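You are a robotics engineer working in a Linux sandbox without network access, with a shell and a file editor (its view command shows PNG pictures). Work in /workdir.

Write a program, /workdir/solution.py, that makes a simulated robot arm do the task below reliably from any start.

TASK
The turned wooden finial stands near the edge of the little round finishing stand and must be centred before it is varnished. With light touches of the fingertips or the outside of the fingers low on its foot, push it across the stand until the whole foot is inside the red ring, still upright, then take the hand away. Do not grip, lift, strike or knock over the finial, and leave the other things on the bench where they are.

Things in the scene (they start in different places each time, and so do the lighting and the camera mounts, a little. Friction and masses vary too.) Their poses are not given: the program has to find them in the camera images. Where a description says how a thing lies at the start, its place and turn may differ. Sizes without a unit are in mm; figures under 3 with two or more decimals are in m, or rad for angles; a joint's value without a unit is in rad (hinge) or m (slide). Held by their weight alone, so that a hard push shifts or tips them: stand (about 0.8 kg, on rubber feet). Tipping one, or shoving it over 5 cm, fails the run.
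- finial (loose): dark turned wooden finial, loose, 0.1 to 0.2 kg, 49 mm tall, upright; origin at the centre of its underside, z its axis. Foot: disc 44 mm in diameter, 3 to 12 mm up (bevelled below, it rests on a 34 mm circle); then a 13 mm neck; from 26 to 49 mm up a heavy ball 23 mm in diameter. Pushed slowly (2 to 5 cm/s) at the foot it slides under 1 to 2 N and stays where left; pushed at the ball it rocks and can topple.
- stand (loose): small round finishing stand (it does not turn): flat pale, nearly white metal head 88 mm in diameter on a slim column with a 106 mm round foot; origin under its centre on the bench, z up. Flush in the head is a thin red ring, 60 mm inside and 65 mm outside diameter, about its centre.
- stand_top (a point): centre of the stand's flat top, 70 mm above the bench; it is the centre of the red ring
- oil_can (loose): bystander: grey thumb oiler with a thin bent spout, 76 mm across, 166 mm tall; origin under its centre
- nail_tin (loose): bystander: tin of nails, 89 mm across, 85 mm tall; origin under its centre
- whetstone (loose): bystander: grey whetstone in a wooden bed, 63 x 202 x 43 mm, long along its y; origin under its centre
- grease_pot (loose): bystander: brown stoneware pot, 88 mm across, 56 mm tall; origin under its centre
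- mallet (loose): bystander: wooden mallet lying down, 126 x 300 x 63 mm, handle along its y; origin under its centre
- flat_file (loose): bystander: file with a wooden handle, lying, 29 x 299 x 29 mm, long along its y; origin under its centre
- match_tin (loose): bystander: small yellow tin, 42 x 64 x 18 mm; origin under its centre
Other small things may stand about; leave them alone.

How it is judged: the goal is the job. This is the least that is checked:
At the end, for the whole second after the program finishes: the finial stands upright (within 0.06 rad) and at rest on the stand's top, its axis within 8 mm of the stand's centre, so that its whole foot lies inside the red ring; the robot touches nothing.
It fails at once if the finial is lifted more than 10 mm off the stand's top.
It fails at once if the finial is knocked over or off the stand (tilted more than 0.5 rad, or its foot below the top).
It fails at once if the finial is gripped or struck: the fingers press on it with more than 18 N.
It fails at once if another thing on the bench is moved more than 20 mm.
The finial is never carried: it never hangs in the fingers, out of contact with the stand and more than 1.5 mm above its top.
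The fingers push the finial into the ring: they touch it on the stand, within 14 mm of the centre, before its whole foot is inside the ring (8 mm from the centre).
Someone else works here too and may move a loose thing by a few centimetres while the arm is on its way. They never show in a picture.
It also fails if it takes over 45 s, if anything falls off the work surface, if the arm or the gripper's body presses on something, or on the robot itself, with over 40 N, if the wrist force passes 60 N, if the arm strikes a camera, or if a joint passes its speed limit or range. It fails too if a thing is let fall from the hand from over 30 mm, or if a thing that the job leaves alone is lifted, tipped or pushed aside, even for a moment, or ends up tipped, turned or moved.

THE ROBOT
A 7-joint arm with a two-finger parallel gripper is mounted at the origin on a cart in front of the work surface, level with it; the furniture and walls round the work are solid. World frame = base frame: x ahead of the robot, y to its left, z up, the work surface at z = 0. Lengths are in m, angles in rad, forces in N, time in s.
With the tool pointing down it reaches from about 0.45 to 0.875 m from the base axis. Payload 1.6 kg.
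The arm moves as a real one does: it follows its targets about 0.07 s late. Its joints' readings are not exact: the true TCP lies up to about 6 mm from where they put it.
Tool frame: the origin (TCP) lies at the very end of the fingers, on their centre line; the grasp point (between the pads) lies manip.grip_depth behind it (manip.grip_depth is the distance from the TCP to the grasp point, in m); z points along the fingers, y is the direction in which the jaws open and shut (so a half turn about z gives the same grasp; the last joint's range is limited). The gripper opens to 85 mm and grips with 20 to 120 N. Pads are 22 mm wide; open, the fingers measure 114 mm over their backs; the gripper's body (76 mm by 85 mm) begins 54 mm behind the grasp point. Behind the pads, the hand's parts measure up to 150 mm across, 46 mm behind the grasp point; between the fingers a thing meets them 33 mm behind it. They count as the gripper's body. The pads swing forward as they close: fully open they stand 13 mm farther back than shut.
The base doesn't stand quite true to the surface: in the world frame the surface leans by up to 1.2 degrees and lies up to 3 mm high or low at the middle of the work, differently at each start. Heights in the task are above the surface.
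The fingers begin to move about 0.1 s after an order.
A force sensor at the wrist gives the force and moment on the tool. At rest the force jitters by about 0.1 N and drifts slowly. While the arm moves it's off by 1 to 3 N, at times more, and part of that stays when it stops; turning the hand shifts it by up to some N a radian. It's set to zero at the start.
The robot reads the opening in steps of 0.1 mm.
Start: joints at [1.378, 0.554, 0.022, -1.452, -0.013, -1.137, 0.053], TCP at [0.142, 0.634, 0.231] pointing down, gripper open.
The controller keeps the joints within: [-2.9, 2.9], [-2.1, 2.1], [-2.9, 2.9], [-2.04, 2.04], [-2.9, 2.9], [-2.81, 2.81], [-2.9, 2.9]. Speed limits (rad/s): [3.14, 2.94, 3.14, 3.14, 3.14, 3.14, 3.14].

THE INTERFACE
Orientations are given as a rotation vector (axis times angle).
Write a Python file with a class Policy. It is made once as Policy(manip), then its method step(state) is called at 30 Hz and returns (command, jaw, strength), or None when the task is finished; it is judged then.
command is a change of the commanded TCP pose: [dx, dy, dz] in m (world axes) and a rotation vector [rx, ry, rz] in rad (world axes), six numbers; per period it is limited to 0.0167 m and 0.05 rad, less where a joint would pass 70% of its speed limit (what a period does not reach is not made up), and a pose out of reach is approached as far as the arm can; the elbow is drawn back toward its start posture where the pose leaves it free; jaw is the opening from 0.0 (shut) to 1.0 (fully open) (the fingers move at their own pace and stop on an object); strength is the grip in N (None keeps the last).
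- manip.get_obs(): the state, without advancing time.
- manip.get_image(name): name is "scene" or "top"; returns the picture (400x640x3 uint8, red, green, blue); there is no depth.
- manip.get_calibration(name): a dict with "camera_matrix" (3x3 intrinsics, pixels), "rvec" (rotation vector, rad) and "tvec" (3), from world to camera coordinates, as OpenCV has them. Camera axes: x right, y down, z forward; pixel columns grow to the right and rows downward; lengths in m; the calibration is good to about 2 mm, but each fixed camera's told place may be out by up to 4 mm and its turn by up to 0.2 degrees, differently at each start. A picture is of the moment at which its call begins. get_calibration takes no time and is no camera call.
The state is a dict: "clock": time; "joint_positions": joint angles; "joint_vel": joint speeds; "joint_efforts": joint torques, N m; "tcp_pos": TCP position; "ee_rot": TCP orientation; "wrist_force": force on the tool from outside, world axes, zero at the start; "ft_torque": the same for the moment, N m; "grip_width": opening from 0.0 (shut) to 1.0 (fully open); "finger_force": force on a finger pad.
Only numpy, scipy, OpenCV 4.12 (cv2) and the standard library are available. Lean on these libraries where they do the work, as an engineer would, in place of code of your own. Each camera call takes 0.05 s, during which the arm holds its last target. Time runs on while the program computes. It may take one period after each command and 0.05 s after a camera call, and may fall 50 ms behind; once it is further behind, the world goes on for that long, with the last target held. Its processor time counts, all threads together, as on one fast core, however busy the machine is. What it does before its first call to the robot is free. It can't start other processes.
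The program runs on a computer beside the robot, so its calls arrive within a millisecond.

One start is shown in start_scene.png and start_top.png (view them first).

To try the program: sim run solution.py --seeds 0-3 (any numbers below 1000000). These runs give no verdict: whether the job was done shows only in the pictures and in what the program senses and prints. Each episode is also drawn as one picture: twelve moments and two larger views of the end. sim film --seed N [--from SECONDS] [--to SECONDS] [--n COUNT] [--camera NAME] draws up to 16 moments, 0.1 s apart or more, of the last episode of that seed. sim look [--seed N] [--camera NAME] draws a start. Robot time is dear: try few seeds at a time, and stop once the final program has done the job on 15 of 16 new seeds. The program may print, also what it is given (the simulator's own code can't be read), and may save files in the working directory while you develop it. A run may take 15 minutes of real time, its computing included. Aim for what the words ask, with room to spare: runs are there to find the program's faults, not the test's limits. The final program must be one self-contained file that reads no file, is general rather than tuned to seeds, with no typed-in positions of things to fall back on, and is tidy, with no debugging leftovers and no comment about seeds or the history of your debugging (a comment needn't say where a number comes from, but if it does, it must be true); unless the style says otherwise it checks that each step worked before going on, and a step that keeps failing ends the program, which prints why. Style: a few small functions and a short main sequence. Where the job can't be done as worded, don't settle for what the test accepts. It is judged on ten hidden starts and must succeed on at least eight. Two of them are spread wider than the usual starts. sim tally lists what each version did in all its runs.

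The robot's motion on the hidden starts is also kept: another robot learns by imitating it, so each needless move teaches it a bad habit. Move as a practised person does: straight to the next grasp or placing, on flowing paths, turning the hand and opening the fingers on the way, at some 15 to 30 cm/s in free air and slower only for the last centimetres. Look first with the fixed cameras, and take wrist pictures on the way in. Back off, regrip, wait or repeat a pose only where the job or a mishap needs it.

View /workdir/start_scene.png

View /workdir/start_top.png

```bash
cd /workdir; ls -la; sim --help; sim run --help; sim look --help; sim film --help; python3 -V; nproc
```

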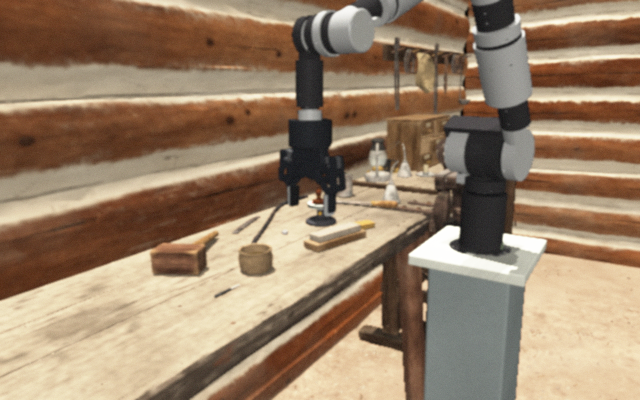

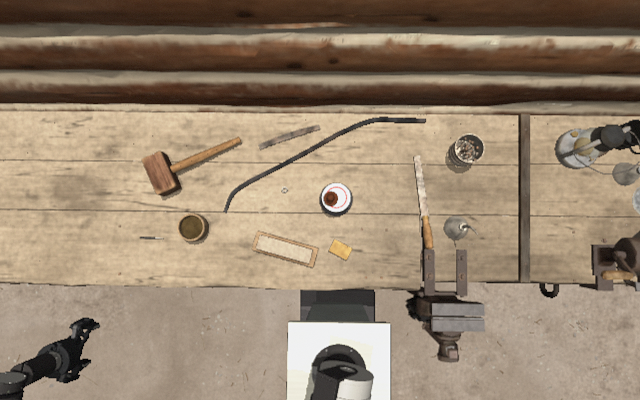

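```text
total 804
drwxr-xr-x  3 agent agent   4096 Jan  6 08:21 .
drwxr-xr-x 23 root  root    4096 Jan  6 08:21 ..
drwxr-xr-x  2 agent agent   4096 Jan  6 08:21 pics
-rw-r--r--  1 agent agent 423467 Jan  1  1970 start_scene.png
-rw-r--r--  1 agent agent 382280 Jan  1  1970 start_top.png
usage: sim [-h] {run,look,film,tally} ...

positional arguments:
  {run,look,film,tally}

options:
  -h, --help            show this help message and exit
usage: sim run [-h] [--seeds SEEDS] [--film] program

positional arguments:
  program

options:
  -h, --help     show this help message and exit
  --seeds SEEDS
  --film
usage: sim look [-h] [--seed SEED] [--camera CAMERA]

options:
  -h, --help       show this help message and exit
  --seed SEED
  --camera CAMERA
usage: sim film [-h] [--seed SEED] [--from START] [--to STOP] [--n N]
                [--camera CAMERA]

options:
  -h, --help       show this help message and exit
  --seed SEED
  --from START
  --to STOP
  --n N
  --camera CAMERA
Python 3.13.15
4
```

```bash
cd /workdir; ls pics; for s in 0 1 2; do sim look --seed $s; done; sim look --seed 0 --camera wrist; ls pics; sim tally; python3 -c "import cv2,scipy,matplotlib"
```

```bash
cd /workdir; python3 -c "
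import cv2
a=cv2.imread('start_top.png')[168:228,306:366];b=cv2.imread('start_scene.png')[175:235,290:350]
cv2.imwrite('z.png',cv2.hconcat([cv2.resize(x,None,fx=12,fy=12,interpolation=cv2.INTER_NEAREST) for x in (a,b)]))"
```

View /workdir/z.png

```text
picture: /workdir/pics/look_1.png
picture: /workdir/pics/look_2.png
picture: /workdir/pics/look_3.png
look_1.png
look_2.png
look_3.png
no runs yet
refused: cameras: scene, top
Traceback (most recent call last):
  File "<string>", line 1, in <module>
    import cv2,scipy,matplotlib
ModuleNotFoundError: No module named 'matplotlib'
```

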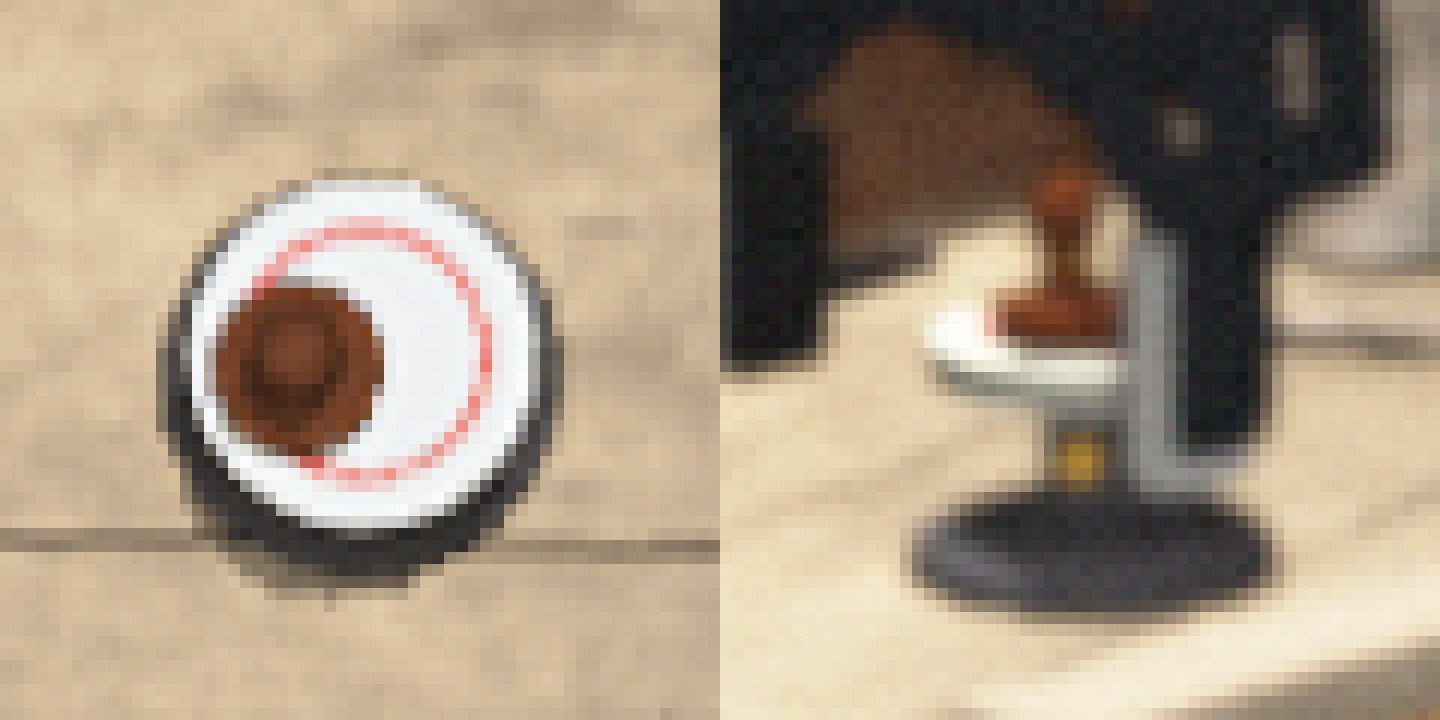

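View /workdir/pics/look_1.png

View /workdir/pics/look_2.png

View /workdir/pics/look_3.png

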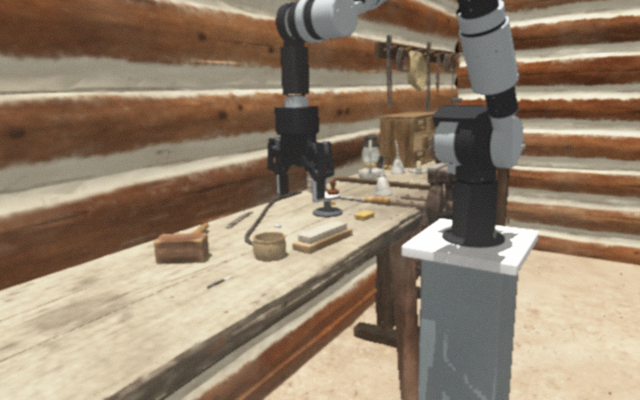

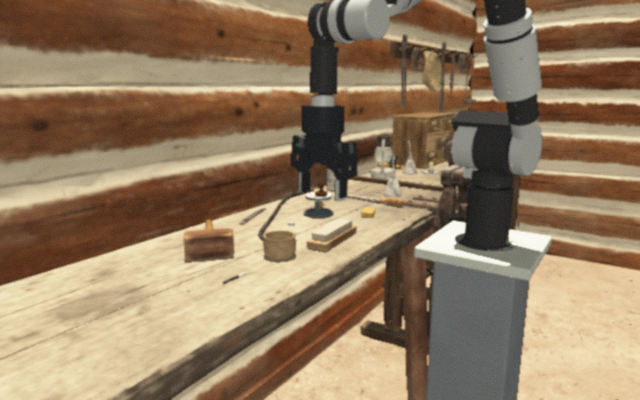

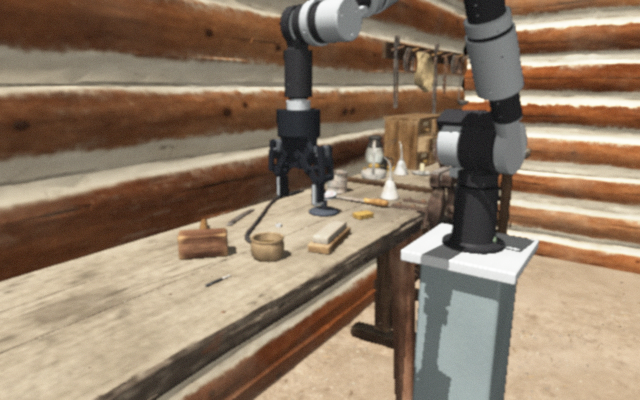

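```bash
cd /workdir; mkdir -p data; for s in 0 1 2 3 4 5 6 7 8 9 10 11; do sim look --seed $s --camera top; done; ls pics
cat > probe.py <<'E'
import numpy as np, cv2, pickle
class Policy:
    def __init__(s,m):
        s.m=m
        print(m.grip_depth,[a for a in dir(m) if a[0]!='_'])
    def step(s,st):
        print(st)
        for n in('top','scene'): print(s.m.get_calibration(n))
        pickle.dump({n:(s.m.get_image(n),s.m.get_calibration(n)) for n in('top','scene')},open('data/p0.pkl','wb'))
        return None
E
sim run probe.py --seeds 0; ls data
```

```text
picture: /workdir/pics/look_5.png
picture: /workdir/pics/look_6.png
picture: /workdir/pics/look_7.png
picture: /workdir/pics/look_8.png
picture: /workdir/pics/look_9.png
picture: /workdir/pics/look_10.png
picture: /workdir/pics/look_11.png
picture: /workdir/pics/look_12.png
picture: /workdir/pics/look_13.png
picture: /workdir/pics/look_14.png
picture: /workdir/pics/look_15.png
picture: /workdir/pics/look_16.png
look_1.png
look_10.png
look_11.png
look_12.png
look_13.png
look_14.png
look_15.png
look_16.png
look_2.png
look_3.png
look_5.png
look_6.png
look_7.png
look_8.png
look_9.png
seed 0: ran (1.4 s)
  peaks (forces smoothed over 0.04 s; joint_speed as a share of its limit): {'wrist_N': 0.02, 'joint_speed': 0.0}
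  printed:
    0.0187 ['IKError', 'get_calibration', 'get_image', 'get_obs', 'grip_depth']
    {'clock': 0.0, 'joint_positions': array([ 1.37819762,  0.55371199,  0.02247451, -1.45252645, -0.01292307,
           -1.13657696,  0.05280654]), 'joint_vel': array([-0.0011651 , -0.00060066, -0.00115821,  0.00052263,  0.00063013,
            0.00070141,  0.00022793]), 'joint_efforts': array([-4.17666402e-02, -4.62228557e+01, -1.73045265e+00,  1.25939498e+01,
           -5.34119576e-01, -2.49808879e-02,  1.32858922e-02]), 'tcp_pos': array([0.14219225, 0.63375408, 0.23087075]), 'ee_rot': array([ 2.45202934e+00,  1.96293655e+00, -1.36737923e-03]), 'wrist_force': array([0., 0., 0.]), 'ft_torque': array([-0.00150987, -0.00097664, -0.00227108]), 'finger_force': 0.0, 'grip_width': 1.0001170960187353}
    {'camera_matrix': array([[434.11532853,   0.        , 327.75899411],
           [  0.        , 434.11532853, 201.98849934],
           [  0.        ,   0.        ,   1.        ]]), 'rvec': array([ 2.18313107, -2.17494954,  0.07056893]), 'tvec': array([0.04168546, 0.53250962, 1.34890605])}
    {'camera_matrix': array([[469.83169966,   0.        , 320.94062338],
           [  0.        , 469.83169966, 197.65709926],
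           [  0.        ,   0.        ,   1.        ]]), 'rvec': array([ 0.59562843, -2.1336381 ,  1.66217878]), 'tvec': array([0.42581948, 0.11304158, 1.34205794])}
1 run
p0.pkl
```

```bash
cd /workdir; python3 -c "
import cv2,numpy as np,pickle
d=pickle.load(open('data/p0.pkl','rb'))
for n in d:
    c=d[n][1];R=cv2.Rodrigues(c['rvec'])[0];print(n,-R.T@c['tvec'],R)
ims=[cv2.imread(f'pics/look_{i}.png') for i in range(5,17)]
cv2.imwrite('z.png',np.vstack([np.hstack([cv2.resize(x[100:300,200:500],None,fx=2,fy=2) for x in ims[i:i+3]]) for i in range(0,12,3)]))"; ls pics
```

View /workdir/z.png

```text
top [0.4308985  0.03055725 1.38500702] [[ 0.00410017 -0.99994824 -0.00931154]
 [-0.99724143 -0.0033986  -0.07414831]
 [ 0.07411282  0.00958987 -0.99720375]]
scene [-0.3403866   1.29858716  0.43935008] [[-0.84221808 -0.5382574  -0.03078431]
 [-0.10182819  0.21488392 -0.97131659]
 [ 0.52943339 -0.81492569 -0.2357889 ]]
look_1.png
look_10.png
look_11.png
look_12.png
look_13.png
look_14.png
look_15.png
look_16.png
look_2.png
look_3.png
look_5.png
look_6.png
look_7.png
look_8.png
look_9.png
```

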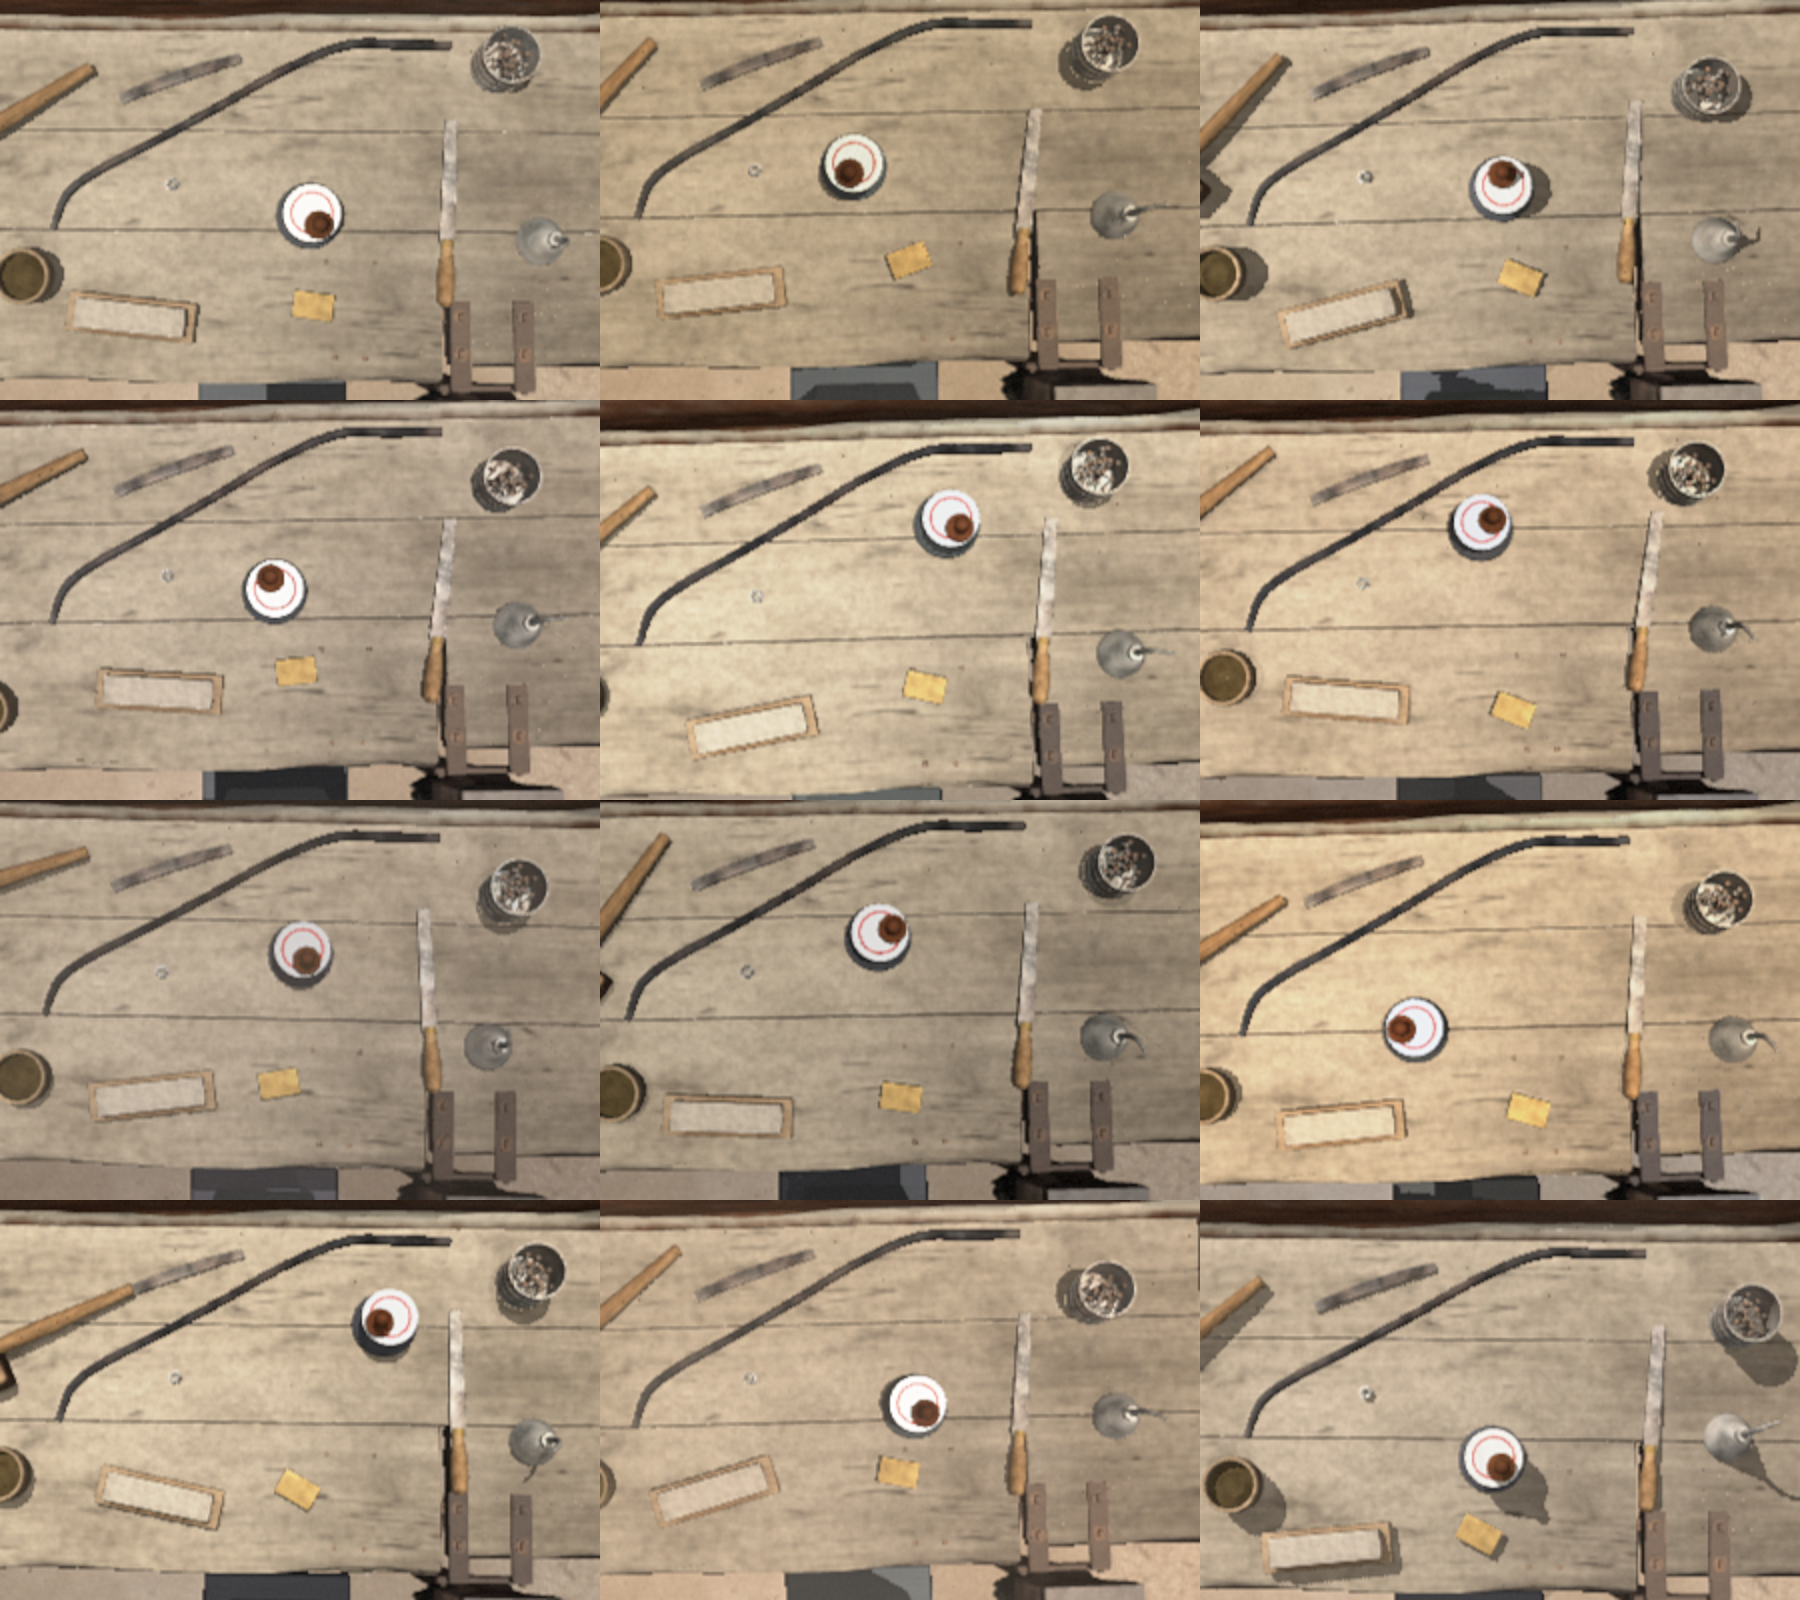

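```bash
cd /workdir; cat > vis.py <<'E'
import cv2
import numpy as np
from scipy.ndimage import map_coordinates
from scipy.optimize import least_squares

TOP_Z = 0.070
HEAD_R = 0.044
RING_R = 0.03125
FOOT_R = 0.022
FOOT_MID = 0.0075

class View:
    """One picture with its calibration."""
    def __init__(self, image, cal):
        self.image = image.astype(np.float32)
        self.K = np.asarray(cal["camera_matrix"])
        self.R = cv2.Rodrigues(np.asarray(cal["rvec"]))[0]
        self.t = np.asarray(cal["tvec"]).ravel()
        self.eye = -self.R.T @ self.t
    def project(self, points):
        p = (points @ self.R.T + self.t) @ self.K.T
        return p[..., :2] / p[..., 2:]
    def sample(self, xy, z):
        uv = self.project(np.dstack([xy, np.full(xy.shape[:2], z)])).astype(np.float32)
        return cv2.remap(self.image, uv, None, cv2.INTER_CUBIC, borderMode=cv2.BORDER_REPLICATE)

def grid(centre, half, step):
    a = np.arange(-half, half + step / 2, step)
    return np.dstack(np.meshgrid(a, a)) + centre

def fit_circle(view, centre, radius, z, strength, floor):
    angles = np.linspace(0, 2 * np.pi, 72, endpoint=False)
    rays = np.c_[np.cos(angles), np.sin(angles)]
    for reach in (0.007, 0.004):
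        radii = radius + np.arange(-reach, reach, 0.00025)
        xy = centre + rays[:, None] * radii[None, :, None]
        s = strength(view.sample(xy, z))
        s = cv2.GaussianBlur(s, (0, 0), 3, sigmaY=0.01)
        k = s.argmax(1)
        ok = (s.max(1) > floor) & (k > 0) & (k < len(radii) - 1)
        pts = xy[np.arange(len(k)), k][ok]
        if len(pts) < 20:
            return None
        fit = least_squares(lambda c: np.linalg.norm(pts - c[:2], axis=1) - c[2], np.r_[centre, radius], loss="cauchy", f_scale=0.0006)
        centre = fit.x[:2]
    return centre, fit.x[2], (abs(fit.fun) < 0.001).sum()

def find_top(view, near=None):
    step = 0.003
    xy = grid(np.array([0.6, 0.0]), 0.42, step) if near is None else grid(near, 0.13, step)
    im = view.sample(xy, TOP_Z)
    r = np.linalg.norm(grid(np.zeros(2), 0.051, step), axis=2)
    red = (im[..., 0] - im[..., 1]) - (im[..., 1] - im[..., 2]).clip(0)
    red = red.clip(0, 60) * (im[..., 2] > 70)
    kernel = np.exp(-((r - RING_R) / 0.003) ** 2).astype(np.float32)
    score = cv2.matchTemplate(red, kernel, cv2.TM_CCOEFF_NORMED)
    _, best, _, (u, v) = cv2.minMaxLoc(score)
    c = xy[v + len(r) // 2, u + len(r) // 2]
    head = fit_circle(view, c, HEAD_R, TOP_Z, lambda p: -np.gradient(p[..., 2], axis=1), 4)
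    ring = fit_circle(view, c, RING_R, TOP_Z, lambda p: (p[..., 0] - p[..., 1]) * (p[..., 0] > 150), 25)
    if head is None: return best,None,None,None
    xy = grid(head[0], 0.044, 0.001)
    p = view.sample(xy, TOP_Z + FOOT_MID)
    brown = (p[..., 0] > 1.4 * p[..., 2]) & (p[..., 2] < 90) & (np.linalg.norm(xy - head[0], axis=2) < HEAD_R)
    if brown.sum()<100: return best,head,ring,None
    foot = fit_circle(view, xy[brown].mean(0), FOOT_R, TOP_Z + FOOT_MID, lambda p: np.gradient(p[..., 0], axis=1), 3)
    return best, head, ring, foot
E
python3 -c "
from vis import *
import pickle,time
np.set_printoptions(precision=1,suppress=True)
d=pickle.load(open('data/p0.pkl','rb'))
for f in [f'pics/look_{i}.png' for i in range(5,17)]+['start_top.png']:
    v=View(cv2.imread(f)[...,::-1],d['top'][1]);t=time.time()
    b,h,r,fo=find_top(v)
    print(round(b,2),h[0]*1e3,round(h[1]*1e3,1),h[2],'ring',(r[0]-h[0])*1e3,round(r[1]*1e3,1),r[2],'foot',(fo[0]-h[0])*1e3,round(np.linalg.norm(fo[0]-h[0])*1e3,1),round(fo[1]*1e3,1),fo[2],round(time.time()-t,3))
"
```

```text
0.73 [516.4 -41.2] 44.2 66 ring [0.2 0. ] 31.4 53 foot [-18.7 -10. ] 21.2 21.6 48 0.029
0.72 [592.2  47.7] 44.0 67 ring [0.2 0. ] 31.4 54 foot [-16.5   6.6] 17.8 22.2 68 0.02
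0.69 [558.7 -28. ] 43.2 69 ring [0.4 0.1] 30.7 49 foot [15.9  2.3] 16.1 21.4 48 0.023
0.76 [553.6  15.2] 43.6 69 ring [-0.1 -0.1] 30.7 57 foot [14.7  6.9] 16.2 20.9 69 0.019
0.76 [ 661.9 -100.8] 44.0 67 ring [0.7 0.1] 31.1 54 foot [-16.2 -11.7] 20.0 21.7 52 0.019
0.78 [655.7   5. ] 42.9 71 ring [ 0.5 -0.1] 30.4 55 foot [  2.  -15.6] 15.7 21.3 70 0.018
0.79 [613.3 -26.5] 43.1 62 ring [ 0.3 -0.3] 30.8 53 foot [-18.2  -5.5] 19.0 21.7 56 0.021
0.77 [639.3   7.8] 44.3 67 ring [ 0.5 -0.4] 31.6 52 foot [  4.3 -18.2] 18.7 22.0 64 0.019
0.77 [493.6 106.8] 43.8 68 ring [ 0.5 -0. ] 30.8 55 foot [-3.1 18.6] 18.8 21.4 63 0.02
0.75 [ 664. -160.] 43.6 69 ring [ 0.4 -0.1] 30.6 54 foot [-10.7  16.8] 20.0 21.8 55 0.02
0.7 [530.6 -49.8] 43.2 72 ring [0.3 0.1] 30.3 51 foot [-14.9 -10.3] 18.1 20.9 64 0.021
0.73 [448.6 -13.4] 44.2 72 ring [0.3 0.1] 31.2 53 foot [-14.8 -10.8] 18.4 21.4 64 0.02
0.77 [543.4  19.1] 44.2 71 ring [ 0.6 -0.2] 31.2 55 foot [-4.3 16.7] 17.2 22.4 69 0.021
```

```bash
cd /workdir; cat vis.py > exp.py; cat >> exp.py <<'E'

import pickle
from scipy.spatial.transform import Rotation as Rot
def down(yaw): return Rot.from_euler('z',yaw)*Rot.from_euler('x',np.pi)
def wrap(a,p=2*np.pi): return (a+p/2)%p-p/2
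class Policy:
    def __init__(s,m):
        s.m=m; s.g=s.main(); s.log=[]; s.pics=[]; s.tag=''
    def step(s,st):
        s.st=st; s.log.append((s.tag,st,getattr(s,'p',None)))
        r=next(s.g,None)
        if r is None: pickle.dump((s.log,s.pics),open('data/e_%d.pkl'%s.id,'wb'))
        return r
    def pic(s,n):
        st=s.m.get_obs(); im=s.m.get_image(n); c=s.m.get_calibration(n)
        s.pics.append((s.tag,n,st,im,c)); return View(im,c)
    def cmd(s,p,R):
        d=p-s.p; d*=min(1,0.016/max(np.linalg.norm(d),1e-9))
        r=(R*s.R.inv()).as_rotvec(); r*=min(1,0.048/max(np.linalg.norm(r),1e-9))
        s.p=s.p+d; s.R=Rot.from_rotvec(r)*s.R
        return np.r_[d,r],0.0,20
    def line(s,g,v,stop=None):
        a=s.p.copy(); n=int(np.linalg.norm(g-a)/v*30)+1
        for i in range(1,n+1):
            if stop and stop(): return
            yield s.cmd(a+(g-a)*i/n,s.R)
    def wait(s,n):
        for i in range(n): yield s.cmd(s.p,s.R)
    def main(s):
        s.p=s.st['tcp_pos'].copy(); s.R=Rot.from_rotvec(s.st['ee_rot'])
        v=s.pic('top'); s.id=int(abs(v.t[0])*1e5); s.pic('scene')
        _,h,_,f=find_top(v); c,f=h[0],f[0]; print(s.id,c,f)
        p0=s.p.copy(); x=s.R.apply([1,0,0]); y0=np.arctan2(x[1],x[0])
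        for i in range(1,101):
            s.tag='fly'
            d=(c-f)/np.linalg.norm(c-f)
            g=np.r_[c+d*0.033,0.14]
            y1=y0/2+wrap(np.arctan2(d[1],d[0])-y0/2,np.pi)
            u=i/100; u=u*u*(3-2*u)
            r=np.hypot(*p0[:2])*(1-u)+np.hypot(*g[:2])*u; a=np.arctan2(p0[1],p0[0])*(1-u)+np.arctan2(g[1],g[0])*u
            yield s.cmd(np.array([r*np.cos(a),r*np.sin(a),p0[2]*(1-u)+g[2]*u]),down(y0*(1-u)+y1*u))
            if i%7==0:
                b,h,_,ff=find_top(s.pic('top'),c); s.pic('scene')
                print(round(s.st['clock'],2),s.st['tcp_pos'].round(3),round(b,2),h and (h[0].round(4),h[2]),ff and (ff[0].round(4),ff[2]))
                if h and ff and h[2]>50 and ff[2]>35: c,f=h[0],ff[0]
        s.tag='down'; yield from s.line(np.r_[g[:2],0.088],0.08)
        yield from s.wait(6); s.pic('scene'); f0=s.st['wrist_force'][2]
        s.tag='touch'; yield from s.line(np.r_[g[:2],0.055],0.01,lambda: s.st['wrist_force'][2]-f0>4)
        z=s.st['tcp_pos'][2]; print('touch',z,s.p[2]); s.pic('scene')
        s.tag='over'; yield from s.line(np.r_[g[:2],0.14],0.12)
        b=f-d*0.048
        yield from s.line(np.r_[b,0.14],0.12)
        s.tag='down2'; yield from s.line(np.r_[b,z+0.03],0.08); s.pic('scene')
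        yield from s.line(np.r_[b,z+0.015],0.08); s.pic('scene')
        yield from s.line(np.r_[b,z+0.005],0.04); yield from s.wait(6); s.pic('scene'); s.pic('top')
        s.tag='push'; yield from s.line(np.r_[c-d*0.033,z+0.005],0.02)
        yield from s.wait(10); s.pic('scene')
        s.tag='back'; yield from s.line(np.r_[c-d*0.05,z+0.01],0.06)
        yield from s.line(np.r_[c-d*0.05,0.16],0.15)
        yield from s.line(np.r_[c+[-0.03,0.22],0.18],0.25); yield from s.wait(5)
        b,h,_,ff=find_top(s.pic('top'),c); s.pic('scene'); print('end',h[0]-c,(ff[0]-h[0])@d,np.cross(d,ff[0]-h[0]),d)
E
sim run exp.py --seeds 0-2; ls pics data
```

```text
seed 0: ran (15.85 s)
  peaks (forces smoothed over 0.04 s; joint_speed as a share of its limit): {'wrist_N': 13.64, 'joint_speed': 0.18}
  printed:
    4168 [ 0.51640811 -0.04119598] [ 0.49770178 -0.05121121]
    0.33 [0.147 0.632 0.231] 0.69 (array([ 0.5164, -0.0412]), np.int64(67)) (array([ 0.4977, -0.0511]), np.int64(45))
    0.67 [0.177 0.621 0.227] 0.69 (array([ 0.5164, -0.0412]), np.int64(66)) (array([ 0.4977, -0.0511]), np.int64(47))
    1.0 [0.222 0.6   0.222] 0.69 (array([ 0.5164, -0.0412]), np.int64(67)) (array([ 0.4977, -0.0512]), np.int64(47))
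    1.33 [0.278 0.569 0.216] 0.69 (array([ 0.5164, -0.0412]), np.int64(67)) (array([ 0.4977, -0.0512]), np.int64(48))
    1.67 [0.339 0.524 0.208] 0.69 (array([ 0.5164, -0.0412]), np.int64(67)) (array([ 0.4977, -0.0512]), np.int64(48))
    2.0 [0.399 0.466 0.199] 0.68 (array([ 0.5164, -0.0412]), np.int64(67)) (array([ 0.4976, -0.0513]), np.int64(50))
    2.33 [0.454 0.398 0.19 ] 0.67 (array([ 0.5164, -0.0412]), np.int64(67)) (array([ 0.4977, -0.0513]), np.int64(51))
    2.67 [0.497 0.322 0.18 ] 0.68 (array([ 0.5164, -0.0412]), np.int64(67)) (array([ 0.4977, -0.0513]), np.int64(50))
    3.0 [0.528 0.244 0.171] 0.67 (array([ 0.5163, -0.0412]), np.int64(67)) (array([ 0.4976, -0.0514]), np.int64(50))
    3.33 [0.547 0.168 0.162] 0.67 (array([ 0.5163, -0.0412]), np.int64(68)) (array([ 0.4976, -0.0514]), np.int64(50))
    3.67 [0.554 0.1   0.154] 0.67 (array([ 0.5164, -0.0412]), np.int64(68)) (array([ 0.4975, -0.0514]), np.int64(49))
    4.0 [0.554 0.044 0.148] 0.67 (array([ 0.5163, -0.0414]), np.int64(65)) (array([ 0.4977, -0.0513]), np.int64(47))
    4.33 [0.55  0.001 0.143] 0.64 (array([ 0.5163, -0.0413]), np.int64(38)) (array([ 0.4983, -0.0507]), np.int64(43))
    4.67 [ 0.546 -0.023  0.141] 0.53 (array([ 0.5162, -0.0412]), np.int64(25)) (array([ 0.4985, -0.0501]), np.int64(40))
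    touch 0.07280309864653939 0.07166666666666666
    end [0.00011711 0.00013232] 0.007316949267394771 -0.0016811741945733686 [0.88222748 0.47082341]
seed 1: ran (16.02 s, 0.07 s of it while the program computed)
  peaks (forces smoothed over 0.04 s; joint_speed as a share of its limit): {'wrist_N': 11.3, 'joint_speed': 0.17}
  printed:
    3323 [0.56192009 0.02719871] [0.54621305 0.034208  ]
    0.33 [0.147 0.633 0.23 ] 0.69 (array([0.5619, 0.0272]), np.int64(69)) (array([0.5462, 0.0342]), np.int64(66))
    0.67 [0.175 0.624 0.228] 0.68 (array([0.5619, 0.0272]), np.int64(69)) (array([0.5462, 0.0342]), np.int64(67))
    1.0 [0.22  0.606 0.223] 0.68 (array([0.562 , 0.0272]), np.int64(69)) (array([0.5462, 0.0342]), np.int64(65))
    1.33 [0.275 0.579 0.216] 0.68 (array([0.5619, 0.0272]), np.int64(69)) (array([0.5462, 0.0342]), np.int64(64))
    1.67 [0.336 0.54  0.208] 0.68 (array([0.5619, 0.0272]), np.int64(68)) (array([0.5462, 0.0342]), np.int64(67))
    2.0 [0.398 0.488 0.2  ] 0.68 (array([0.5619, 0.0272]), np.int64(69)) (array([0.5462, 0.0342]), np.int64(67))
    2.33 [0.456 0.426 0.19 ] 0.68 (array([0.5619, 0.0272]), np.int64(71)) (array([0.5462, 0.0342]), np.int64(65))
    2.67 [0.506 0.356 0.181] 0.68 (array([0.5619, 0.0272]), np.int64(70)) (array([0.5462, 0.0342]), np.int64(66))
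    3.0 [0.544 0.282 0.172] 0.68 (array([0.562 , 0.0272]), np.int64(70)) (array([0.5462, 0.0342]), np.int64(66))
    3.33 [0.57  0.209 0.163] 0.68 (array([0.5619, 0.0272]), np.int64(69)) (array([0.5462, 0.0343]), np.int64(66))
    3.67 [0.585 0.141 0.155] 0.67 (array([0.5619, 0.0272]), np.int64(67)) (array([0.5462, 0.0342]), np.int64(67))
    4.0 [0.592 0.085 0.149] 0.63 (array([0.5619, 0.0269]), np.int64(55)) (array([0.5462, 0.0342]), np.int64(67))
    4.33 [0.593 0.041 0.144] 0.43 (array([0.5613, 0.0272]), np.int64(41)) (array([0.5461, 0.0341]), np.int64(64))
    4.67 [0.592 0.016 0.14 ] 0.38 (array([0.5607, 0.0263]), np.int64(27)) (array([0.5463, 0.0338]), np.int64(66))
    touch 0.06947990950986951 0.068
    end [0.00013371 0.00021011] -0.004179707797461827 -0.0013092804143312318 [ 0.90755829 -0.41992612]
seed 2: ran (16.02 s)
  peaks (forces smoothed over 0.04 s; joint_speed as a share of its limit): {'wrist_N': 15.79, 'joint_speed': 0.3}
  printed:
    4622 [ 0.53974667 -0.04314289] [ 0.55602383 -0.04148948]
    0.33 [0.147 0.632 0.23 ] 0.7 (array([ 0.5397, -0.0432]), np.int64(68)) (array([ 0.556 , -0.0415]), np.int64(44))
    0.67 [0.177 0.619 0.227] 0.7 (array([ 0.5397, -0.0432]), np.int64(68)) (array([ 0.556 , -0.0414]), np.int64(48))
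    1.0 [0.223 0.596 0.222] 0.69 (array([ 0.5397, -0.0432]), np.int64(68)) (array([ 0.556 , -0.0414]), np.int64(49))
    1.33 [0.279 0.561 0.216] 0.69 (array([ 0.5398, -0.0432]), np.int64(69)) (array([ 0.5561, -0.0416]), np.int64(46))
    1.67 [0.339 0.512 0.208] 0.69 (array([ 0.5397, -0.0431]), np.int64(68)) (array([ 0.5561, -0.0415]), np.int64(49))
    2.0 [0.398 0.45  0.199] 0.69 (array([ 0.5398, -0.0432]), np.int64(69)) (array([ 0.5561, -0.0415]), np.int64(47))
    2.33 [0.449 0.378 0.19 ] 0.68 (array([ 0.5398, -0.0432]), np.int64(69)) (array([ 0.5561, -0.0416]), np.int64(48))
    2.67 [0.488 0.299 0.18 ] 0.7 (array([ 0.5397, -0.0431]), np.int64(69)) (array([ 0.5561, -0.0416]), np.int64(47))
    3.0 [0.513 0.219 0.171] 0.69 (array([ 0.5397, -0.0431]), np.int64(61)) (array([ 0.5561, -0.0429]), np.int64(40))
    3.33 [0.524 0.144 0.163] 0.69 (array([ 0.5399, -0.0432]), np.int64(65)) (array([ 0.5562, -0.0413]), np.int64(55))
    3.67 [0.527 0.074 0.155] 0.7 (array([ 0.54  , -0.0432]), np.int64(54)) (array([ 0.5562, -0.0413]), np.int64(57))
    4.0 [0.522 0.019 0.148] 0.63 (array([ 0.5398, -0.0431]), np.int64(38)) (array([ 0.5556, -0.0442]), np.int64(29))
    4.33 [ 0.514 -0.022  0.144] 0.29 (array([ 0.5397, -0.0431]), np.int64(22)) None
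    4.67 [ 0.508 -0.043  0.141] 0.28 None None
    touch 0.06915146843786409 0.06766666666666667
    end [-1.65679400e-04  2.42753586e-05] -0.006949896934482314 0.0018347185121685714 [-0.99305375 -0.11766158]
seed 0 drawn, picture: /workdir/pics/film_4_0.png
seed 1 drawn, picture: /workdir/pics/film_4_1.png
seed 2 drawn, picture: /workdir/pics/film_4_2.png
3 run
data:
e_3323.pkl
e_4168.pkl
e_4622.pkl
p0.pkl

pics:
film_4_0.png
film_4_1.png
film_4_2.png
look_1.png
look_10.png
look_11.png
look_12.png
look_13.png
look_14.png
look_15.png
look_16.png
look_2.png
look_3.png
look_5.png
look_6.png
look_7.png
look_8.png
look_9.png
```

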